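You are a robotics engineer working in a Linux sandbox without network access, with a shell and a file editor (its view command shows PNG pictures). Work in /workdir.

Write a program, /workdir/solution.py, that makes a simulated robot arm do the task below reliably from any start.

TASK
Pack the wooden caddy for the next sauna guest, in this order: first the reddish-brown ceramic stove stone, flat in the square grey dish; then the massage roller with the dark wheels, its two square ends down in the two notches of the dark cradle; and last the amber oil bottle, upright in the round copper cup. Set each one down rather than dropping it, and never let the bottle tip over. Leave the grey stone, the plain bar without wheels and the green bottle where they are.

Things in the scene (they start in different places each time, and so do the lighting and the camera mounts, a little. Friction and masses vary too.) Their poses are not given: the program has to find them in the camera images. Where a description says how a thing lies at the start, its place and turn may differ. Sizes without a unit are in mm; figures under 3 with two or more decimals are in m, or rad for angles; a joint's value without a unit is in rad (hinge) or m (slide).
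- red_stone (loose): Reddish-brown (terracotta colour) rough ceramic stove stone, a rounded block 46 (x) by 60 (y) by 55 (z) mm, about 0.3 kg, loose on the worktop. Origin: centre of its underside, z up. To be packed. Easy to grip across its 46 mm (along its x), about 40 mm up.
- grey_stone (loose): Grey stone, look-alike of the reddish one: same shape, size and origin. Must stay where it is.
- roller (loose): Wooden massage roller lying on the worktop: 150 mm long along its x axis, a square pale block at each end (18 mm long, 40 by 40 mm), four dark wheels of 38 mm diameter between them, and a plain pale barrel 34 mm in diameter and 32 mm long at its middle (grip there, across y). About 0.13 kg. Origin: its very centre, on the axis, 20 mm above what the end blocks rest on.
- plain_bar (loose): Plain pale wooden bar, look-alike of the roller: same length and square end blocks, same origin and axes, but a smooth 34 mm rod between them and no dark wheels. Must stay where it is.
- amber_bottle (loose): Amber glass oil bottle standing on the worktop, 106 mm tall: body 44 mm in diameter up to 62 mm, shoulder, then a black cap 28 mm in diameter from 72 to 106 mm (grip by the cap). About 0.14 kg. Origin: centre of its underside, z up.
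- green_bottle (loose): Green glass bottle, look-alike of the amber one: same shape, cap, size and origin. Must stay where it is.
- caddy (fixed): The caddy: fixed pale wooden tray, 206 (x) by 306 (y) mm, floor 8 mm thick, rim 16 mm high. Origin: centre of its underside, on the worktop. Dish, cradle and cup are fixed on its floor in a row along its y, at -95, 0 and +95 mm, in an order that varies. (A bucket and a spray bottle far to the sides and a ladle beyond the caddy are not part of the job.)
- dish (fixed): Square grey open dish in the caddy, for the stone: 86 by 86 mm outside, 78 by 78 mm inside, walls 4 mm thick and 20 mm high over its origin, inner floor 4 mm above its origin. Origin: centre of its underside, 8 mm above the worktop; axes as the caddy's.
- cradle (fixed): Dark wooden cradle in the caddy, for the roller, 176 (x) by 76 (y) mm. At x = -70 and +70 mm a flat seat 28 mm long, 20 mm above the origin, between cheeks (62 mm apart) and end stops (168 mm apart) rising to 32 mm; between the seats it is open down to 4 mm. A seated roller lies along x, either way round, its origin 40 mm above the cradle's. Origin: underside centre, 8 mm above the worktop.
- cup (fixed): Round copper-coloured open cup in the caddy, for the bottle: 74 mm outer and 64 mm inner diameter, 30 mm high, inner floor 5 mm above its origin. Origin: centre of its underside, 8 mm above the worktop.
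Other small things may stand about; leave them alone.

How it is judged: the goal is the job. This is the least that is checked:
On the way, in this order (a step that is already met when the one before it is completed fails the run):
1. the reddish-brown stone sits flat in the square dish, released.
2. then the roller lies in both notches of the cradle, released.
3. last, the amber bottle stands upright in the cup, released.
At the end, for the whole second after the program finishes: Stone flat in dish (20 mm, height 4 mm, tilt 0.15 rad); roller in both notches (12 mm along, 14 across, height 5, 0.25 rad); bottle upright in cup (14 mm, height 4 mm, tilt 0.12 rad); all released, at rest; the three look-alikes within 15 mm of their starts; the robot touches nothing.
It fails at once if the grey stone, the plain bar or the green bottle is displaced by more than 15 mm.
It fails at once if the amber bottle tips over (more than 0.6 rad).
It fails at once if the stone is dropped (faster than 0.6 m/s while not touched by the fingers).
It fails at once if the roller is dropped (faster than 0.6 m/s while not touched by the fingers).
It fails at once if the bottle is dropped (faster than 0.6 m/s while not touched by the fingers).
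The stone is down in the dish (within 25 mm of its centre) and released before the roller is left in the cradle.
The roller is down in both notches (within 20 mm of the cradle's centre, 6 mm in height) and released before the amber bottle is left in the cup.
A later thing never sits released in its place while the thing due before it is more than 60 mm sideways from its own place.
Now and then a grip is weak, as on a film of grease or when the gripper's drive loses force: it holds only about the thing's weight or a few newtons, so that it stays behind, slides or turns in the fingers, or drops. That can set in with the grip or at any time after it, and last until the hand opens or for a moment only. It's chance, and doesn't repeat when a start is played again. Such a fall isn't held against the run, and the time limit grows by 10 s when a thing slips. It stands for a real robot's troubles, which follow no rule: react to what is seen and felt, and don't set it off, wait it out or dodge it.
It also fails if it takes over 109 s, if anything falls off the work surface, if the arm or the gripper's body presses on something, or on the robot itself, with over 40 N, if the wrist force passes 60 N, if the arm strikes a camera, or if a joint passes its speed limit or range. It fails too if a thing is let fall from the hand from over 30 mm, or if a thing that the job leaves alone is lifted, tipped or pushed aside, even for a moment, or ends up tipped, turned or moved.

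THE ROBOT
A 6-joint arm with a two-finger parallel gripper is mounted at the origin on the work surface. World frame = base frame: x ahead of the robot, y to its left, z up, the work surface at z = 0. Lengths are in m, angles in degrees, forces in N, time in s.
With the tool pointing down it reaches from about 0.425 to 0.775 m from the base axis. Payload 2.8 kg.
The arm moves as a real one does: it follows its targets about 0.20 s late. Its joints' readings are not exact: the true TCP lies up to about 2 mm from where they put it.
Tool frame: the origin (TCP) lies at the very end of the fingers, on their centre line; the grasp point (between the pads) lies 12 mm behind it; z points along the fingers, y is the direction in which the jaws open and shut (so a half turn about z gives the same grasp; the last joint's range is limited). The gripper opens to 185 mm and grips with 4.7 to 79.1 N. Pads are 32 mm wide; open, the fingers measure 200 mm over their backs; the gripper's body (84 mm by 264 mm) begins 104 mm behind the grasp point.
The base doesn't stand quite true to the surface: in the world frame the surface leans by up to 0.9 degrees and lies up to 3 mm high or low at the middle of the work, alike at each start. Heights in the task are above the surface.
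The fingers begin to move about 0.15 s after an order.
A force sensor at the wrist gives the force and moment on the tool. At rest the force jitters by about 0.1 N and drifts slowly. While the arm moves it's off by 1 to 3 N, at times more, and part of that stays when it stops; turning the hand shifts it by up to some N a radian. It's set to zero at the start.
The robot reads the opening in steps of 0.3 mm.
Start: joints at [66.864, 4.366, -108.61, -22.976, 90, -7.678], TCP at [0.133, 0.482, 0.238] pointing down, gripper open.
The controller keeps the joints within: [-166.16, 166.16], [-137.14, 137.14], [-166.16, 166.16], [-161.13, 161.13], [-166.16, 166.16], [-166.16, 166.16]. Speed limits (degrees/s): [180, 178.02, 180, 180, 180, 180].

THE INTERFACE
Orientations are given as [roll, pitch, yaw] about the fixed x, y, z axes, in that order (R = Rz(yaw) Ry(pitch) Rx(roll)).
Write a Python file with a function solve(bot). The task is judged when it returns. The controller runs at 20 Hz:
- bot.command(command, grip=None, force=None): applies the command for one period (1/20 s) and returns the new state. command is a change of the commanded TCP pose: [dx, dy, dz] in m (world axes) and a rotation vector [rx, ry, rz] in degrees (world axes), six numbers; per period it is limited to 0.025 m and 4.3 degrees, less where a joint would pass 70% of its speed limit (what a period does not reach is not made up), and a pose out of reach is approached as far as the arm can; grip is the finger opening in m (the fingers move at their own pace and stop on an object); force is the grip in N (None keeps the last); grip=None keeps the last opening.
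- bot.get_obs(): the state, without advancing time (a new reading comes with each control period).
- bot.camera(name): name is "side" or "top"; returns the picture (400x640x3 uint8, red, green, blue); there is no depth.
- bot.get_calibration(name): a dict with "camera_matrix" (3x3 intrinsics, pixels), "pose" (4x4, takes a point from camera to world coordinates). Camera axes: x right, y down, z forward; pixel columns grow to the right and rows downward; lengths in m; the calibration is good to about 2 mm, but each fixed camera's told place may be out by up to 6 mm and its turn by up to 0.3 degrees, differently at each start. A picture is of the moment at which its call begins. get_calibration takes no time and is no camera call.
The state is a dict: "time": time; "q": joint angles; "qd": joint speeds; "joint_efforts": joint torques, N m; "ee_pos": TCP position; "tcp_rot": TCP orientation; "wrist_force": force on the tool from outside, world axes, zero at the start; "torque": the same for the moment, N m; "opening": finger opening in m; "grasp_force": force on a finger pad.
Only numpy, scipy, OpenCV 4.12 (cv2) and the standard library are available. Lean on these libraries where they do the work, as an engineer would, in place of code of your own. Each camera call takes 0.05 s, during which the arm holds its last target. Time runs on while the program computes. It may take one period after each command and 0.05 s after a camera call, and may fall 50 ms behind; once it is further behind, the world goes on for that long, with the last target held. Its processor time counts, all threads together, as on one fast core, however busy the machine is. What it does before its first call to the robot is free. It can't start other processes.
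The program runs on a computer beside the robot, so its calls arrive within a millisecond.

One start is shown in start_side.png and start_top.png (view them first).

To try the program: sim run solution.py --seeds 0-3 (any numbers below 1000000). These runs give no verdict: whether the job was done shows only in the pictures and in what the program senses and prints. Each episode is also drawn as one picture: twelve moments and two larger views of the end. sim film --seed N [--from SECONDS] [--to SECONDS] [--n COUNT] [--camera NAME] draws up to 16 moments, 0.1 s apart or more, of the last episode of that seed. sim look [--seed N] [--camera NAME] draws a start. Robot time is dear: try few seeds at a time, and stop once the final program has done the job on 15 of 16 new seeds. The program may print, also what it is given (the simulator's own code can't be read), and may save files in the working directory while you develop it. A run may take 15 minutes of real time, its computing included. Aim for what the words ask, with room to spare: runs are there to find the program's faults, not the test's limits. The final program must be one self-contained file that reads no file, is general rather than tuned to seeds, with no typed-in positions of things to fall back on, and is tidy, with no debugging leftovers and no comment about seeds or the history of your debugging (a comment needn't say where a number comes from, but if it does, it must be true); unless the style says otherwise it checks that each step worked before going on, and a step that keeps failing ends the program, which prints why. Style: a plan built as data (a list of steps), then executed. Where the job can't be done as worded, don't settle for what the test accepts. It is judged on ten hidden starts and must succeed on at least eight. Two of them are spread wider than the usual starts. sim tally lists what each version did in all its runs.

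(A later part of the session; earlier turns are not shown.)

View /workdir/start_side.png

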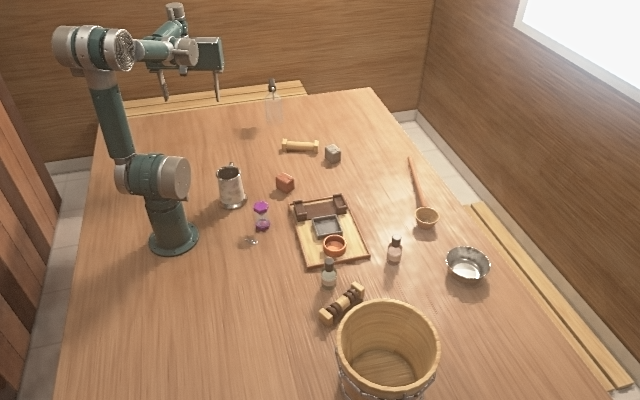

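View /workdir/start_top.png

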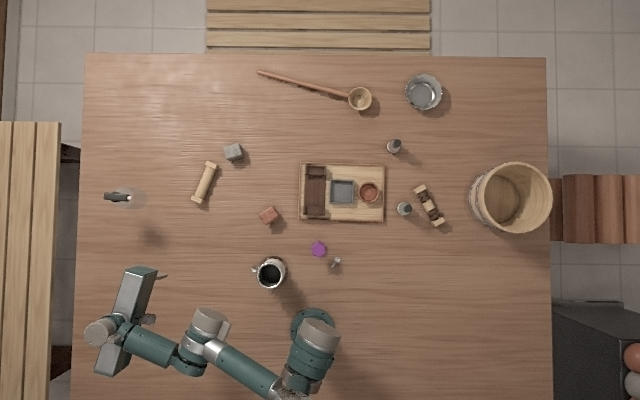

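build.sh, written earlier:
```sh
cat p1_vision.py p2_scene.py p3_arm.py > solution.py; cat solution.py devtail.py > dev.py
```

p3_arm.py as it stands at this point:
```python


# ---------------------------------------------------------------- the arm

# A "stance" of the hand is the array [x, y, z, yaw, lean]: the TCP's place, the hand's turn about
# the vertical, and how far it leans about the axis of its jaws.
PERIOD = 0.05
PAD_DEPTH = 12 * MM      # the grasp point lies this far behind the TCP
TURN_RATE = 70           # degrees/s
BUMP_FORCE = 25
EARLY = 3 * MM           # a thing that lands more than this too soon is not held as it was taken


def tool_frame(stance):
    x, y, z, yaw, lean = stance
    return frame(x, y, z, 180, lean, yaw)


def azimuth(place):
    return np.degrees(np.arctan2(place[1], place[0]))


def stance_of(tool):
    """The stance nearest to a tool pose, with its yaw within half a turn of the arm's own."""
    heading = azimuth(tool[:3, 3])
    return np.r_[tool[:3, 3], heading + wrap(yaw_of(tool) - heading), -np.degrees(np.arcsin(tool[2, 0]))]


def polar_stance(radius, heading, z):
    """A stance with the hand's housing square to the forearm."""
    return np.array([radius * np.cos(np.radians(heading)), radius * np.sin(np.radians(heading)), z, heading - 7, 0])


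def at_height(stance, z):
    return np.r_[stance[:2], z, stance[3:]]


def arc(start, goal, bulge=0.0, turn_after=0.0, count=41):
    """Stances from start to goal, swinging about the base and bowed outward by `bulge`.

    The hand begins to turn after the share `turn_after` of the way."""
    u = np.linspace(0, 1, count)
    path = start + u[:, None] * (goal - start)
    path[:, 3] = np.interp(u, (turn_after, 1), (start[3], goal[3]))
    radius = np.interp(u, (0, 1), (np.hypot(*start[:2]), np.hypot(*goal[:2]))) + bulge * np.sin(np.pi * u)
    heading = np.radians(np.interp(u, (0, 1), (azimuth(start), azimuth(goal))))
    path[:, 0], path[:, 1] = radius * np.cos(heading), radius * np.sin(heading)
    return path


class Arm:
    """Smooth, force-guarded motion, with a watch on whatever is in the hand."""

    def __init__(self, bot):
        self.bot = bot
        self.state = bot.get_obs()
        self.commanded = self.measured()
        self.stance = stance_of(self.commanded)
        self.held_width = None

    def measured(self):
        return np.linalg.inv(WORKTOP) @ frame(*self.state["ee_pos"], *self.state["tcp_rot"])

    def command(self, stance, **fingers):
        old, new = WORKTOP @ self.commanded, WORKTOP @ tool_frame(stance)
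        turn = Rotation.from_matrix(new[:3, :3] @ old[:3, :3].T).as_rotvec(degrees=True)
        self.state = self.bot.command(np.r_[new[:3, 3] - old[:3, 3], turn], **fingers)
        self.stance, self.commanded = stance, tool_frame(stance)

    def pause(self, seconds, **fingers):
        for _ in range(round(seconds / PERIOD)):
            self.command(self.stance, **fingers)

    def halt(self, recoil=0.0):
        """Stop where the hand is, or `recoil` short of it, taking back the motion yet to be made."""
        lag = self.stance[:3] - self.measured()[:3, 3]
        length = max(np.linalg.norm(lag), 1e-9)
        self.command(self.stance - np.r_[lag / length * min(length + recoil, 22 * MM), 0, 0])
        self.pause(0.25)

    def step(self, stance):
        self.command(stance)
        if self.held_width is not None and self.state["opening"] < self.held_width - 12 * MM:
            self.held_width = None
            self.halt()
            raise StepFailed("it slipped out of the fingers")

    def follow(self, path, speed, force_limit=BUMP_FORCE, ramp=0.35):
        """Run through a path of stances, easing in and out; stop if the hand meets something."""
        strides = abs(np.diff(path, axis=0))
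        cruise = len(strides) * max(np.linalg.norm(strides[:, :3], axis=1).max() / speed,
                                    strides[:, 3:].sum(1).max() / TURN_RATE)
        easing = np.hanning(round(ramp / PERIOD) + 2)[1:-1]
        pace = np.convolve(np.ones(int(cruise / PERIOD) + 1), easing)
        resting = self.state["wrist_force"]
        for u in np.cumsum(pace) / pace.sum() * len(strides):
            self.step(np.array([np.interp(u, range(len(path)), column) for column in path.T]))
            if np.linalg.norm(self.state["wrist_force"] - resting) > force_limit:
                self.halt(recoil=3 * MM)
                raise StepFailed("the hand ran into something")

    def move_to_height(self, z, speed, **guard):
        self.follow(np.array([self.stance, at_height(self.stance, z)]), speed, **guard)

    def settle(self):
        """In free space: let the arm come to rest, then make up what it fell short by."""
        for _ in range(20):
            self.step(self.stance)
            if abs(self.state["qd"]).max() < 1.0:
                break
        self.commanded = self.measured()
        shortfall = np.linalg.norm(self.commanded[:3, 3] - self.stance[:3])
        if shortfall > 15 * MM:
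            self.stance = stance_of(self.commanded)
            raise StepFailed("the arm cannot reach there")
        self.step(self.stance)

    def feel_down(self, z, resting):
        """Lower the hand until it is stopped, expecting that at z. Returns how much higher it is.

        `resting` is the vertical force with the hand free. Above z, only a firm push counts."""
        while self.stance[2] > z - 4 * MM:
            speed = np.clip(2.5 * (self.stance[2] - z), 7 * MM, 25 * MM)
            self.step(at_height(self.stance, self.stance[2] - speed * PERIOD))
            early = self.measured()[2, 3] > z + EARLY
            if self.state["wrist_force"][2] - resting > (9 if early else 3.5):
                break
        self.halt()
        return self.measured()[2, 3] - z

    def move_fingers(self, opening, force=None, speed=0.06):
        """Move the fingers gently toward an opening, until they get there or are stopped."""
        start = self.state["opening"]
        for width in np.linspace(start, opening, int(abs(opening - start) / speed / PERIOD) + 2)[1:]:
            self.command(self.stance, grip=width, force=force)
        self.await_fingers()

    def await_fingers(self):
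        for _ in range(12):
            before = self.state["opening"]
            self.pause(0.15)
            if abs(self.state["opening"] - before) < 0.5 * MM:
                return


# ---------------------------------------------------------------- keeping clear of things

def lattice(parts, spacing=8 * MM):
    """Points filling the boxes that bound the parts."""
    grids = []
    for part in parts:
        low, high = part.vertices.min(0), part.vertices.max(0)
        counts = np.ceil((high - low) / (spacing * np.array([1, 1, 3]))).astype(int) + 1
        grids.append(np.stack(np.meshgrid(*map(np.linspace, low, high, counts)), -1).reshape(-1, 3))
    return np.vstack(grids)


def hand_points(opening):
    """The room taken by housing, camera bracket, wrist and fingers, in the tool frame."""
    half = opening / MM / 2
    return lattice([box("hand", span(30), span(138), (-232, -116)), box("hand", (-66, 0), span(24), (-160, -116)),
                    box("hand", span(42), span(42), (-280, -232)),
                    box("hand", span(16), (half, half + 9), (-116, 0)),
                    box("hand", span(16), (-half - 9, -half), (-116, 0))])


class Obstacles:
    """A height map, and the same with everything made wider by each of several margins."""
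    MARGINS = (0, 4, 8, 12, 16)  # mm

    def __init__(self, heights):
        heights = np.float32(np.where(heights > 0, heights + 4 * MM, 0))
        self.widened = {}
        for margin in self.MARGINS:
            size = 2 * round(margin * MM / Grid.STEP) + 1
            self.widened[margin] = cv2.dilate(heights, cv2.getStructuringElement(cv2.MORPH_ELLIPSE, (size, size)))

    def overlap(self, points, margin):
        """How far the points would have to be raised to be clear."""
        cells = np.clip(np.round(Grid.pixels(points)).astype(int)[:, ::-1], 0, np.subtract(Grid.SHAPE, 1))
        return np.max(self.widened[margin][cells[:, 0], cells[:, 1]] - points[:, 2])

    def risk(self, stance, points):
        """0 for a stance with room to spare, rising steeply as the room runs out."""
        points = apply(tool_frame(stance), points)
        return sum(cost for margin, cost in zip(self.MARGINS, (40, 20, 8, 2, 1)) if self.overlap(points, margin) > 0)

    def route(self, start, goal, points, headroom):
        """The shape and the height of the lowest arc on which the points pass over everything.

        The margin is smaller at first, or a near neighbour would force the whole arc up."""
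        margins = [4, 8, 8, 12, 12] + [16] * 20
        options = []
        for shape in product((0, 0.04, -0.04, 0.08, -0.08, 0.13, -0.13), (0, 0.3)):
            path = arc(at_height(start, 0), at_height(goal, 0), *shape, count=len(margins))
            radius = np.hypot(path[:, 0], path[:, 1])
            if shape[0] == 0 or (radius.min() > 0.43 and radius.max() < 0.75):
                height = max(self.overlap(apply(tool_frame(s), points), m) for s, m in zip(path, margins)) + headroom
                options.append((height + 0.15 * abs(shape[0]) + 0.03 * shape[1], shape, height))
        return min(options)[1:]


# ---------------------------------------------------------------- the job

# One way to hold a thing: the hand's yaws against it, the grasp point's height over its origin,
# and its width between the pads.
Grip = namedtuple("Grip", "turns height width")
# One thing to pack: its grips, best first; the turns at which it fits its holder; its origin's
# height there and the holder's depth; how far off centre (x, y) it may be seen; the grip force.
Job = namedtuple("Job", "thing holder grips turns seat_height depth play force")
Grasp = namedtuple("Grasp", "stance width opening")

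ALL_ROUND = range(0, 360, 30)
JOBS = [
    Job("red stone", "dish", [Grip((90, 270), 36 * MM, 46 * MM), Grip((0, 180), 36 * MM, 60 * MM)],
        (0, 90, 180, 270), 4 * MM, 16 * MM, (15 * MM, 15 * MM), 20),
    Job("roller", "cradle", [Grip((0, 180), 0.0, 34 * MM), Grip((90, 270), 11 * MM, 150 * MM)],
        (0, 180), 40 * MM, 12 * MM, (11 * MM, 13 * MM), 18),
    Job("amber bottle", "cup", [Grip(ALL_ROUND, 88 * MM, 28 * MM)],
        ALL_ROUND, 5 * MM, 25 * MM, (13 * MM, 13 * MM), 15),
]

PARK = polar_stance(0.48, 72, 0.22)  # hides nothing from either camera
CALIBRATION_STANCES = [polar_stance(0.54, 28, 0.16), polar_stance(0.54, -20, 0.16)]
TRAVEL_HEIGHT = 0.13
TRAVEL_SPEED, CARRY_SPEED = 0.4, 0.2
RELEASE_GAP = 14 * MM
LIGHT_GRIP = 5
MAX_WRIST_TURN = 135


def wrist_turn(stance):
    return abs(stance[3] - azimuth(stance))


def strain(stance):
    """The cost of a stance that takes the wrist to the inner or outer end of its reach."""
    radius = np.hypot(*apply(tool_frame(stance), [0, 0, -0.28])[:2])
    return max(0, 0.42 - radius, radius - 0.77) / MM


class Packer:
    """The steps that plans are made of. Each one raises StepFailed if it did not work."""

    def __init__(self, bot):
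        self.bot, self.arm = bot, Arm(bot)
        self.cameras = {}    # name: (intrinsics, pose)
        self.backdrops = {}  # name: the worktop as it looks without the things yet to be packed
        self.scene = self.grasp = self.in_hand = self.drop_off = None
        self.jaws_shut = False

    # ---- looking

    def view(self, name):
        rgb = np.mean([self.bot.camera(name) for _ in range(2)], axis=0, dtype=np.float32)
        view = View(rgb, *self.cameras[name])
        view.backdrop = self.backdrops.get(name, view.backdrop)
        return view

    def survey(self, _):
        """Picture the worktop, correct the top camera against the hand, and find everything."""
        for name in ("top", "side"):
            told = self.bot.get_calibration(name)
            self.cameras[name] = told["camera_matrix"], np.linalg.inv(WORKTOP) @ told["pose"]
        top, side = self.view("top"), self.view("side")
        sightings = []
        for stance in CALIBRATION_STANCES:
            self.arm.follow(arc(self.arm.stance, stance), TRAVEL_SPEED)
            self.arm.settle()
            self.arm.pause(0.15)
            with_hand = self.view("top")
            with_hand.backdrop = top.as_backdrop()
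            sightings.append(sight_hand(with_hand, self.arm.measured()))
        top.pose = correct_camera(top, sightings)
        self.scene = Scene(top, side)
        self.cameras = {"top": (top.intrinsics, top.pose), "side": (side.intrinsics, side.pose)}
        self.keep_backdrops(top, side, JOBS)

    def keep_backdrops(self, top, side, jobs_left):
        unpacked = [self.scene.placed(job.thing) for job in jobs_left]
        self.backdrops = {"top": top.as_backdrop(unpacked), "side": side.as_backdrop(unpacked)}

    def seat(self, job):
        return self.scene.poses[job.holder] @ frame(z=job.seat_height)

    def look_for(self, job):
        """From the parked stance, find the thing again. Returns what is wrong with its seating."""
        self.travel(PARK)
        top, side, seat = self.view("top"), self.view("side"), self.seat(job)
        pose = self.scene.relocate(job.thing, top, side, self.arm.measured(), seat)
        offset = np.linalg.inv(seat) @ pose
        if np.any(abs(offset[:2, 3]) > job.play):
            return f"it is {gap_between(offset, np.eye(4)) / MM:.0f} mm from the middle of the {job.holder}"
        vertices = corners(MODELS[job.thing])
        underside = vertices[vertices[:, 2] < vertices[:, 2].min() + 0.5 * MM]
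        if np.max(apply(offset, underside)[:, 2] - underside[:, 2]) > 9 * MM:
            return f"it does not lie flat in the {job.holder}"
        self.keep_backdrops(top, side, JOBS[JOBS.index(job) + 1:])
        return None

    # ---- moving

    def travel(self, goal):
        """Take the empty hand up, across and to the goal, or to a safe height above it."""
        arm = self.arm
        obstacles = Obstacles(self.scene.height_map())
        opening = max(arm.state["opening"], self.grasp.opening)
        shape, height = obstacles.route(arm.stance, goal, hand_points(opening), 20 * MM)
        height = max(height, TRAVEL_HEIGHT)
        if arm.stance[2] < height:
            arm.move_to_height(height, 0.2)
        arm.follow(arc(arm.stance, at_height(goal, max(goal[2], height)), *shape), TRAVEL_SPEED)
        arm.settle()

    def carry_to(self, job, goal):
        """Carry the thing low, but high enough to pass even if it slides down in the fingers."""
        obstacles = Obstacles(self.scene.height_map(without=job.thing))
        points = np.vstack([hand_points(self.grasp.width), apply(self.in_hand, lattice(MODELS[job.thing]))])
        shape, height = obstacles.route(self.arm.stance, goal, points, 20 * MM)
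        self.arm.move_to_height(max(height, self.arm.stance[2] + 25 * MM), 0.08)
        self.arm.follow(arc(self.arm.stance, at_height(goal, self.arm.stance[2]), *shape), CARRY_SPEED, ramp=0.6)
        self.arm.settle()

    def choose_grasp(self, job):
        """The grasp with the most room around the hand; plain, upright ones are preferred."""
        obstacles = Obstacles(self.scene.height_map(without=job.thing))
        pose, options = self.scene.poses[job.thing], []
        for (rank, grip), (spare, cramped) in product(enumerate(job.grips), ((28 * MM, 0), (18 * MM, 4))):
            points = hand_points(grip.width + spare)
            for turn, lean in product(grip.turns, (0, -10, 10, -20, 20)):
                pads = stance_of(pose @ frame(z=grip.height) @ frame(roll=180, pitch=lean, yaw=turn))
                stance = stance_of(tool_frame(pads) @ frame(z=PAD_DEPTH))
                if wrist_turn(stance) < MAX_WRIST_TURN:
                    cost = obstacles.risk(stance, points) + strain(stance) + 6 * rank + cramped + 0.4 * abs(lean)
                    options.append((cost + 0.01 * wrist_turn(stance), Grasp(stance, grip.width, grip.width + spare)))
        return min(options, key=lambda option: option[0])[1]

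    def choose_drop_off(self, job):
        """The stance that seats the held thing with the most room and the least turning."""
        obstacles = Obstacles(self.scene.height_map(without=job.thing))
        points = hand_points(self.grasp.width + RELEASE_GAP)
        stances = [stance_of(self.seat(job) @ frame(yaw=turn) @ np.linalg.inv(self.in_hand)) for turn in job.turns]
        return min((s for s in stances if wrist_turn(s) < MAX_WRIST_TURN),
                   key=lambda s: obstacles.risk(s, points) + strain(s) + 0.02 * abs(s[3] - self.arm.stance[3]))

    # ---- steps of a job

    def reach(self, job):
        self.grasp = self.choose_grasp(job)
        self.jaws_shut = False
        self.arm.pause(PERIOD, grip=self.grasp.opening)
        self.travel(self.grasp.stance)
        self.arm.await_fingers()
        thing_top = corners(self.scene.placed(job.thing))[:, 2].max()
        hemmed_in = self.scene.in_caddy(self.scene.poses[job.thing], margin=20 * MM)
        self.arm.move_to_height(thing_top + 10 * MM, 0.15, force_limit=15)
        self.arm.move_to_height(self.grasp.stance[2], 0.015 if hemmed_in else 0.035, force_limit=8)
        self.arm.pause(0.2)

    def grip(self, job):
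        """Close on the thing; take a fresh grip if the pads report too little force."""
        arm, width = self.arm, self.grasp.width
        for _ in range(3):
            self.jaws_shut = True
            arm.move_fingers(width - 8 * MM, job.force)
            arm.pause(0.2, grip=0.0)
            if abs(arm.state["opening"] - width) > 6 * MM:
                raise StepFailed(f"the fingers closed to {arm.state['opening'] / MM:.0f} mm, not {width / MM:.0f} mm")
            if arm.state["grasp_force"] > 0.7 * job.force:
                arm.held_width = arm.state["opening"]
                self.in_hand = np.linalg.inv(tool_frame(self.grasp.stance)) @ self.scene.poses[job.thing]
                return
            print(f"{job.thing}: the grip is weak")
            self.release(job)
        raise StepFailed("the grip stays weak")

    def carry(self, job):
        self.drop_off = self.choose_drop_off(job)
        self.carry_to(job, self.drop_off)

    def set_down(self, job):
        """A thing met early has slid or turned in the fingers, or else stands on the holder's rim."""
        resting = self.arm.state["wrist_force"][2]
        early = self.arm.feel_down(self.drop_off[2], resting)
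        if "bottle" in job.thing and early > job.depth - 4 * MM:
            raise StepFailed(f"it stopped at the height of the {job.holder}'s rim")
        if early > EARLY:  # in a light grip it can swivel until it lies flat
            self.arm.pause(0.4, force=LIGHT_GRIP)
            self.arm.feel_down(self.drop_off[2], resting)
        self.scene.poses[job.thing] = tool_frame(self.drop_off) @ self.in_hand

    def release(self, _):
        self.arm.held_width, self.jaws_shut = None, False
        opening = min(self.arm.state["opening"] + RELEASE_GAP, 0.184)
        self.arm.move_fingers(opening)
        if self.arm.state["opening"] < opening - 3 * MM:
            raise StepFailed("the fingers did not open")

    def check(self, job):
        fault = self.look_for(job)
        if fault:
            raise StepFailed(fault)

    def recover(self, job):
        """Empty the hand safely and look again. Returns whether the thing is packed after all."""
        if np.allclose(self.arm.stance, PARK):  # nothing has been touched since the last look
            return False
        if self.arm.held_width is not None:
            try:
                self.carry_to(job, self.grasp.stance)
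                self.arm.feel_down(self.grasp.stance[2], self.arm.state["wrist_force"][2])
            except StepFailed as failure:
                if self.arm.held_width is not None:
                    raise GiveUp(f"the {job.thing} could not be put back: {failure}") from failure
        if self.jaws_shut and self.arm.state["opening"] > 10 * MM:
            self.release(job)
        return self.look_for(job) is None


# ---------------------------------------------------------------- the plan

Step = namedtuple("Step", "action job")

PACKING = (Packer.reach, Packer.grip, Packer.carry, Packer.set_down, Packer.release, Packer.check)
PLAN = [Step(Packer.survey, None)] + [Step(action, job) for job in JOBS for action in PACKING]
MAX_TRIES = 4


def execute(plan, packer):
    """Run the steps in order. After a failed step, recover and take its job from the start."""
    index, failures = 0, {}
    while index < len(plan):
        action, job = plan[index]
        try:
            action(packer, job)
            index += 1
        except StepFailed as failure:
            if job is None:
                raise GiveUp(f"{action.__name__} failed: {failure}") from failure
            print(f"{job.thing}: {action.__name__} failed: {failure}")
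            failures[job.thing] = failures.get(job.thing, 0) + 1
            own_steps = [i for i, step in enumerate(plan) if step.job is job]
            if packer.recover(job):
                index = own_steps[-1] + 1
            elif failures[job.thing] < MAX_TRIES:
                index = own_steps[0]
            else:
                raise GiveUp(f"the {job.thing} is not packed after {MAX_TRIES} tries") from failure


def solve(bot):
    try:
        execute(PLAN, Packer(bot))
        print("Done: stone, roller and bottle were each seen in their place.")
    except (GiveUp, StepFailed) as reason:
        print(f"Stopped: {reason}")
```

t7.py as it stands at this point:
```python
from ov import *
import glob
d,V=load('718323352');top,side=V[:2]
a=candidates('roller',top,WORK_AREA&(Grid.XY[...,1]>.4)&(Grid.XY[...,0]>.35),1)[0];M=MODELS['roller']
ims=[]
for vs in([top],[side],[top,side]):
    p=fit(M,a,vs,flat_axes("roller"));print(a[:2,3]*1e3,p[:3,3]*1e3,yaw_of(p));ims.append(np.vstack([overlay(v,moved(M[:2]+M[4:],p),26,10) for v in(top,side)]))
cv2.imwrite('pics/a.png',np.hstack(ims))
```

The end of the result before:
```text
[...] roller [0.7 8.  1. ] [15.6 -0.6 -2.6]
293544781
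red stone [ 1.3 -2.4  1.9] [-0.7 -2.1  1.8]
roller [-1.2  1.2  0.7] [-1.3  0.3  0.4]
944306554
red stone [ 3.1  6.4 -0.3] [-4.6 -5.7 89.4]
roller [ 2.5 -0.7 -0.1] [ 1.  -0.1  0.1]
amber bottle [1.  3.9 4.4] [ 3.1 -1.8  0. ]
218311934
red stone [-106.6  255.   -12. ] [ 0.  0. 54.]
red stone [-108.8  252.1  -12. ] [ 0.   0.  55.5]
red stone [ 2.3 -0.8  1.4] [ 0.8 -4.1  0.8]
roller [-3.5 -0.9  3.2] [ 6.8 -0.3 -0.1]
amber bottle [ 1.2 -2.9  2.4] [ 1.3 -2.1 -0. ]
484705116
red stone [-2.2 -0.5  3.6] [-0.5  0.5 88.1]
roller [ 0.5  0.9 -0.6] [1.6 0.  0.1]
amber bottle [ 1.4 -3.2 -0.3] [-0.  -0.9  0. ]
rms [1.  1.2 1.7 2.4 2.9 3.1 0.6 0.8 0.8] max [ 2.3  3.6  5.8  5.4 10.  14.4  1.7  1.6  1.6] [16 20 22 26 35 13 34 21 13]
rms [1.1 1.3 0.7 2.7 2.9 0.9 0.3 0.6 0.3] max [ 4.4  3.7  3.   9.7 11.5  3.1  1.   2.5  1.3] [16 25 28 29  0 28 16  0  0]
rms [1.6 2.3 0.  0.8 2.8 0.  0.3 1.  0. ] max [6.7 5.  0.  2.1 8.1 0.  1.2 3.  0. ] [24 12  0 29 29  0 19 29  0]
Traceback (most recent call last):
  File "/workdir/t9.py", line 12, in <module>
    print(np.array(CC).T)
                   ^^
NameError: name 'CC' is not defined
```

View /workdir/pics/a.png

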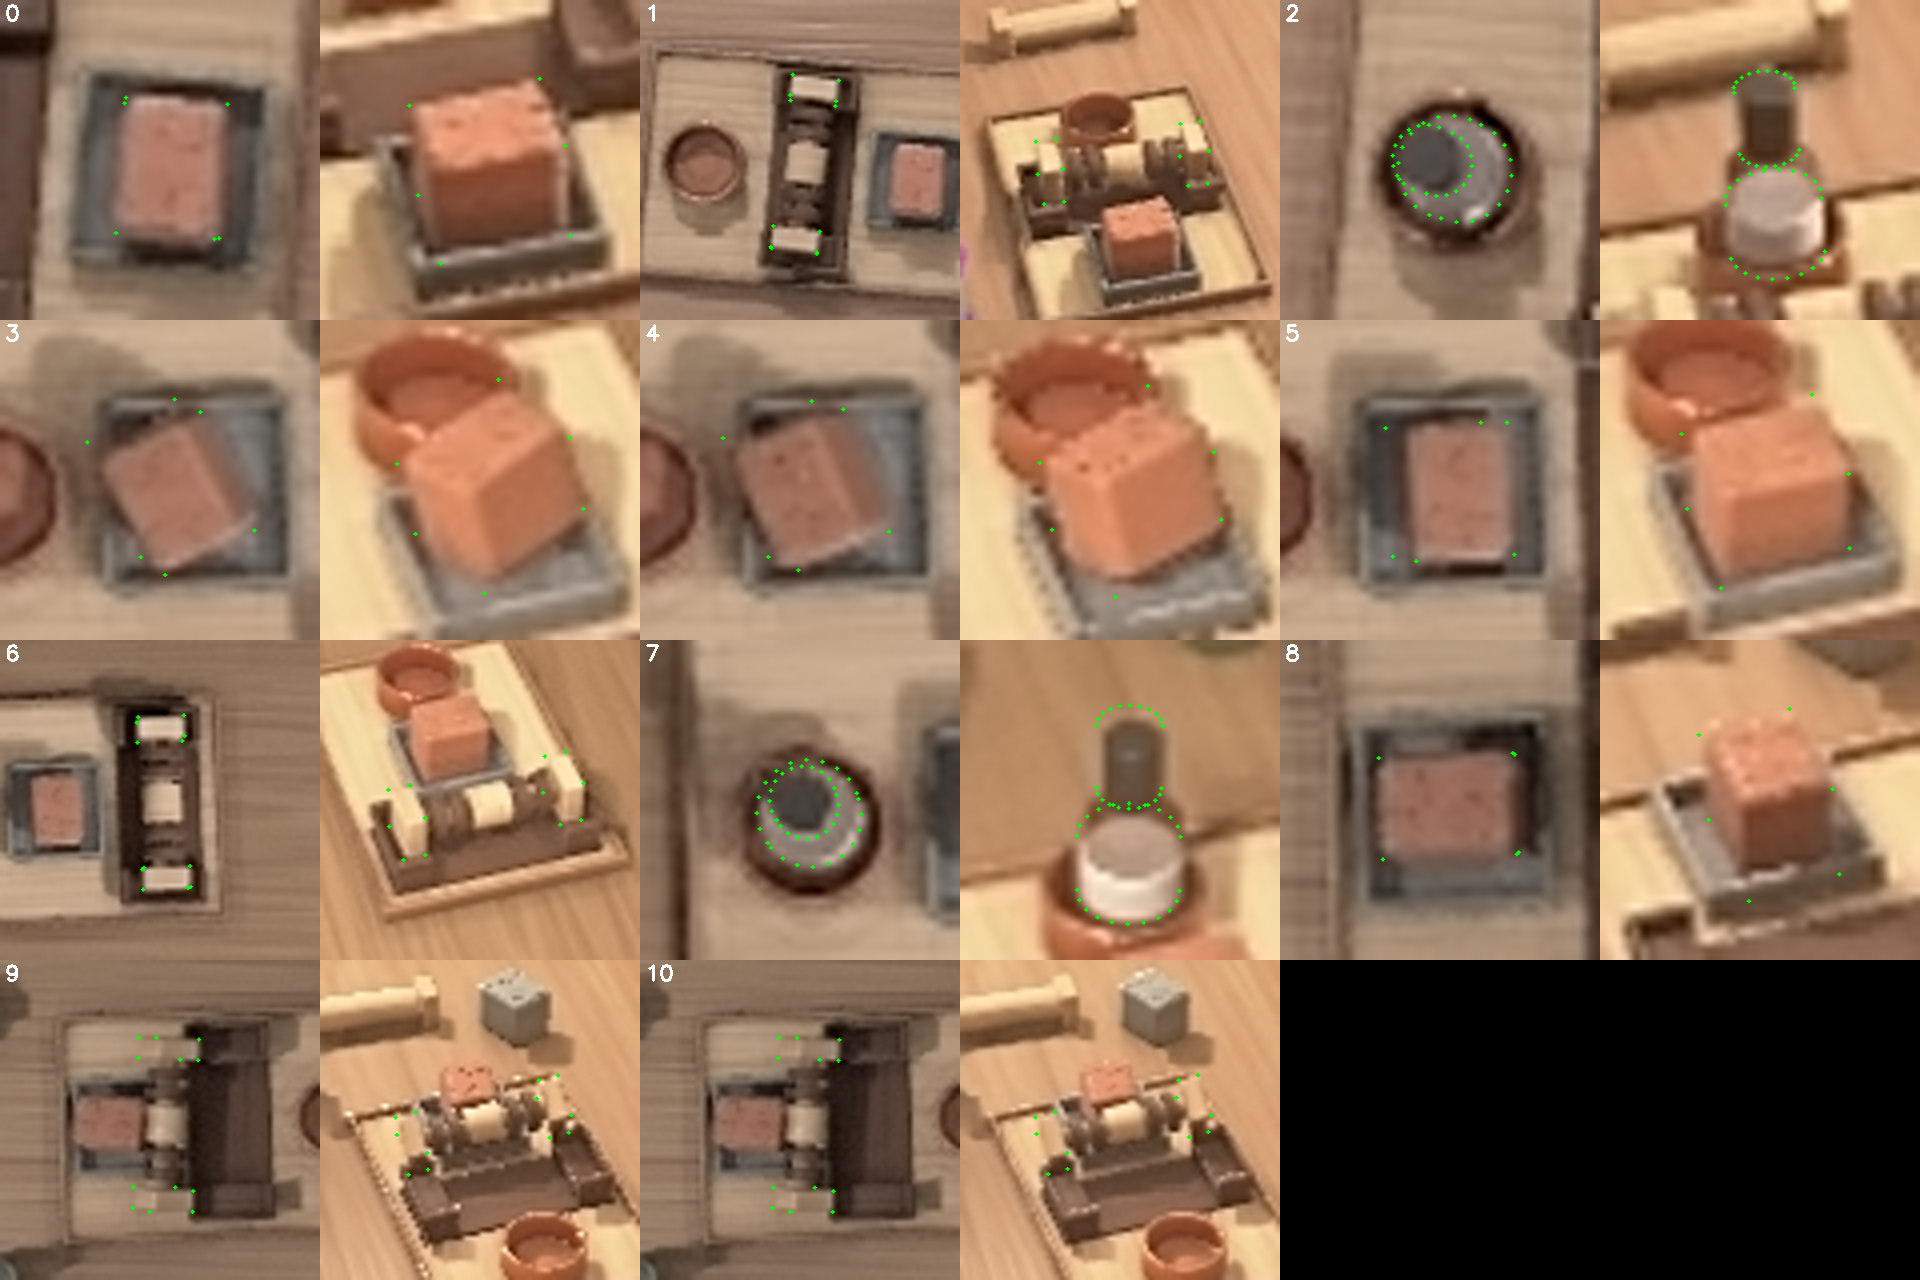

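```bash
cd /workdir; python3 - <<'E'
s=open('p3_arm.py').read()
s=s.replace('''underside[:, 2]) > 9 * MM:''','''underside[:, 2]) > job.depth * (1.0 if self.felt_seat else 0.6):''')
s=s.replace("        vertices = corners(MODELS[job.thing])\n","        # Touch judges height better than sight does, so after a good landing sight is given more play.\n        vertices = corners(MODELS[job.thing])\n")
s=s.replace("            self.arm.feel_down(self.drop_off[2], resting)\n","            early = self.arm.feel_down(self.drop_off[2], resting)\n        self.felt_seat = early <= EARLY\n")
s=s.replace("        self.jaws_shut = False\n\n","        self.jaws_shut = self.felt_seat = False\n\n").replace("        self.jaws_shut = False\n        self.arm.pause","        self.jaws_shut = self.felt_seat = False\n        self.arm.pause")
open('p3_arm.py','w').write(s)
E
sh build.sh; sed -i 's/fit(M,a,vs,flat_axes("roller"))/fit(M,[a],vs,flat_axes("roller"),[])/' t7.py; python3 t7.py;  (cat dev.py; echo "THINGS=['red stone','roller'];DIST=(.06,.25)"; cat faulttail.py) > fault.py; sim run fault.py --seeds 6,9,10,0 | grep -v -e 'hand px' -e picture
```

```text
[412. 484.] [414. 490.  20.] 165.1322851692282
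[412. 484.] [415.  483.3  20. ] 164.42368009421403
[412. 484.] [415.3 492.6  20. ] 163.79808085941156
seed 6: ran (79.87 s, 7.17 s of it while the program computed)
  peaks (forces smoothed over 0.04 s; joint_speed as a share of its limit): {'wrist_N': 13.06, 'joint_speed': 0.26}
  printed:
      8.7 survey   pk  6.6 
     13.5 reach    pk  6.1 [610.2 166.9  24.   74.1  -0. ] [46. 74.]
     14.6 grip     pk  1.1 w 45.9 F 20.0 [ 0.2  0.2 -0.2]
     17.8 carry    pk  4.8 z 86 yaw 89 w 45.9 F 20.0
     20.8 set_down pk  5.9 early -0.1 Fz 4.3
          seen red stone [   3.9    0.8    1.6   -2.4    5.7 -178.8] merit 1.18
     25.9 check    pk  2.0 
     32.1 reach    pk  6.8 [ 387.7 -348.6    8.   -55.8    0. ] [34. 62.]
     33.2 grip     pk  5.9 w 33.7 F 18.0 [-0.1 -5.6  0.3]
       INJECT roller 0.102 36.2667
     37.1 carry    pk  6.4 z 86 yaw -1 w 0.3 F 0.0
    roller: carry failed: it slipped out of the fingers
          seen roller [-23.9 -16.3   2.8  -1.4 -12.1 175.7] merit 1.14
     50.4 reach    pk  6.0 [ 554.1 -164.7   39.1   -5.2   12.1] [34. 62.]
     51.5 grip     pk  4.0 w 33.7 F 18.0 [ 1.7 -3.2 -0.3]
     53.9 carry    pk  5.0 z 76 yaw -1 w 33.7 F 18.0
     57.2 set_down pk 13.8 early 2.7 Fz 7.6
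          seen roller [ 5.2 -0.2  2.1  2.   0.   0.4] merit 1.15
     62.7 check    pk  6.3 
     66.8 reach    pk  4.7 [474.4 271.8  76.   30.    0. ] [28. 56.]
     67.8 grip     pk  3.2 w 27.8 F 15.0 [ 1.8 -1.4 -0.2]
     71.2 carry    pk  3.7 z 138 yaw 29 w 27.8 F 15.0
     74.2 set_down pk  8.4 early -0.2 Fz 7.7
          seen amber bottle [ 0.1 -3.   5.3  1.7 -0.6  0. ] merit 1.06
     78.6 check    pk  4.5 
    Done: stone, roller and bottle were each seen in their place.
    log 310140955
seed 9: ran (78.33 s, 5.48 s of it while the program computed)
  peaks (forces smoothed over 0.04 s; joint_speed as a share of its limit): {'wrist_N': 18.27, 'joint_speed': 0.33}
  printed:
      8.0 survey   pk  5.0 
     11.8 reach    pk  5.0 [ 452.6 -223.4   24.   -53.8   -0. ] [46. 74.]
     12.9 grip     pk  4.3 w 46.5 F 19.7 [-4.1 -0.9  0.2]
       INJECT red stone 0.090 16.0083
     16.9 carry    pk 23.6 z 91 yaw -87 w 0.3 F 1.3
    red stone: carry failed: it slipped out of the fingers
          seen red stone [ -5.2 -18.   10.8 -12.1  -6.4 -28.5] merit 1.13
     27.8 reach    pk  3.5 [525.9 122.3  46.   63.2  12. ] [46. 74.]
     28.8 grip     pk  2.3 w 49.0 F 19.2 [-0.4  0.4  0.1]
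     31.1 carry    pk  9.1 z 84 yaw 93 w 49.0 F 19.1
     33.7 set_down pk  5.6 early 1.9 Fz 3.3
          seen red stone [ 1.4  6.7 -0.8  4.  -4.1 -0.8] merit 1.14
     38.0 check    pk  2.8 
     44.8 reach    pk  5.9 [ 454.9 -507.1   19.2  -67.3  -10. ] [150. 178.]
     46.0 grip     pk  4.5 w 150.1 F 18.0 [-4.2 -0.4 -0. ]
     51.6 carry    pk  5.5 z 83 yaw -87 w 150.1 F 18.0
     54.1 set_down pk 12.6 early -0.4 Fz 10.4
          seen roller [-0.6 -0.6  1.5  2.4  0.6 -0.4] merit 1.03
     59.7 check    pk  5.3 
     65.4 reach    pk  5.3 [ 610.9 -245.8   76.   -30.    -0. ] [28. 56.]
     66.5 grip     pk  4.3 w 27.8 F 15.0 [-3.1 -0.9  0.2]
     69.6 carry    pk  5.3 z 138 yaw -27 w 27.8 F 15.0
     72.6 set_down pk  8.2 early -0.3 Fz 6.5
          seen amber bottle [ 0.3  1.   6.7  1.  -1.2  0. ] merit 0.98
     77.0 check    pk  5.4 
    Done: stone, roller and bottle were each seen in their place.
    log 447862851
seed 10: ran (75.38 s, 6.33 s of it while the program computed)
  peaks (forces smoothed over 0.04 s; joint_speed as a share of its limit): {'wrist_N': 7.06, 'joint_speed': 0.3}
  printed:
      8.3 survey   pk  3.4 
     12.6 reach    pk  3.2 [465.7 172.2  24.   35.    0. ] [46. 74.]
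     13.7 grip     pk  1.6 w 46.2 F 19.9 [0.6 0.7 0.4]
     17.3 carry    pk  5.2 z 86 yaw 86 w 46.2 F 19.9
     20.2 set_down pk  8.1 early 0.1 Fz 4.8
          seen red stone [   1.9   -0.3   -0.5   -0.1    4.7 -179.1] merit 1.07
     25.2 check    pk  3.6 
     31.6 reach    pk  3.0 [ 469.7 -375.     8.    11.5   -0. ] [34. 62.]
     32.8 grip     pk  1.7 w 33.7 F 18.0 [1.  1.1 0.2]
       INJECT roller 0.160 34.6583
     35.5 carry    pk  4.7 z 72 yaw -4 w 0.3 F 0.0
    roller: carry failed: it slipped out of the fingers
          seen roller [  17.4 -120.4  -27.3    2.2    1.9    7.4] merit 0.98
     47.0 reach    pk  2.9 [ 544.2 -309.5    8.7    3.6    1.9] [34. 62.]
     48.1 grip     pk  1.9 w 33.7 F 18.0 [1.2 0.9 0.3]
     50.8 carry    pk  3.2 z 74 yaw -4 w 33.7 F 18.0
     53.1 set_down pk  4.0 early 1.1 Fz 2.4
          seen roller [1.  3.3 1.8 0.9 1.  0. ] merit 0.99
     58.1 check    pk  3.1 
     62.4 reach    pk  2.8 [524.4 237.8  76.   30.    0. ] [28. 56.]
     63.5 grip     pk  1.8 w 27.8 F 15.0 [ 0.7  0.8 -0.4]
     66.7 carry    pk  3.0 z 138 yaw 26 w 27.8 F 15.0
     69.7 set_down pk  3.0 early -0.4 Fz 2.2
          seen amber bottle [-0.3 -0.1  0.5  1.7 -0.2 -0. ] merit 1.04
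     74.0 check    pk  3.0 
    Done: stone, roller and bottle were each seen in their place.
    log 576221047
seed 0: ran (62.77 s, 5.37 s of it while the program computed)
  peaks (forces smoothed over 0.04 s; joint_speed as a share of its limit): {'wrist_N': 10.16, 'joint_speed': 0.26}
  printed:
      7.9 survey   pk  9.9 
     13.3 reach    pk 10.3 [422.8 195.3  24.  110.6   0. ] [46. 74.]
     14.4 grip     pk  4.6 w 46.5 F 19.7 [-3.2 -0.4  0.9]
       INJECT red stone 0.071 17.575
     18.4 carry    pk  5.5 z 89 yaw 84 w 0.3 F 0.0
    red stone: carry failed: it slipped out of the fingers
          seen red stone [-0.1  5.6 -1.9 -0.5 -7.3 21.2] merit 1.14
     28.0 reach    pk  2.7 [414.7 491.3  19.   74.5  -0. ] [150. 178.]
     29.1 grip     pk  0.5 w 151.3 F 17.9 [0.2 0.4 0.3]
     34.6 carry    pk  3.1 z 83 yaw 84 w 151.3 F 17.9
     37.5 set_down pk 10.6 early 2.1 Fz 7.2
          seen roller [ -0.1   7.1  -0.6  -2.6   1.  177.3] merit 0.99
     43.1 check    pk  2.4 
     49.1 reach    pk  9.7 [ 619.3 -242.4   76.   -30.    -0. ] [28. 56.]
     50.2 grip     pk  9.0 w 27.8 F 15.0 [ 4.  -7.4  0.4]
     52.9 carry    pk  9.5 z 138 yaw -36 w 27.8 F 15.0
     56.0 set_down pk 11.1 early -0.5 Fz 7.3
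          seen amber bottle [ 0.4  1.  -2.7  0.2 -2.4  0. ] merit 1.03
     61.4 check    pk 11.6 
    Done: stone, roller and bottle were each seen in their place.
    log 339246291
4 run
```

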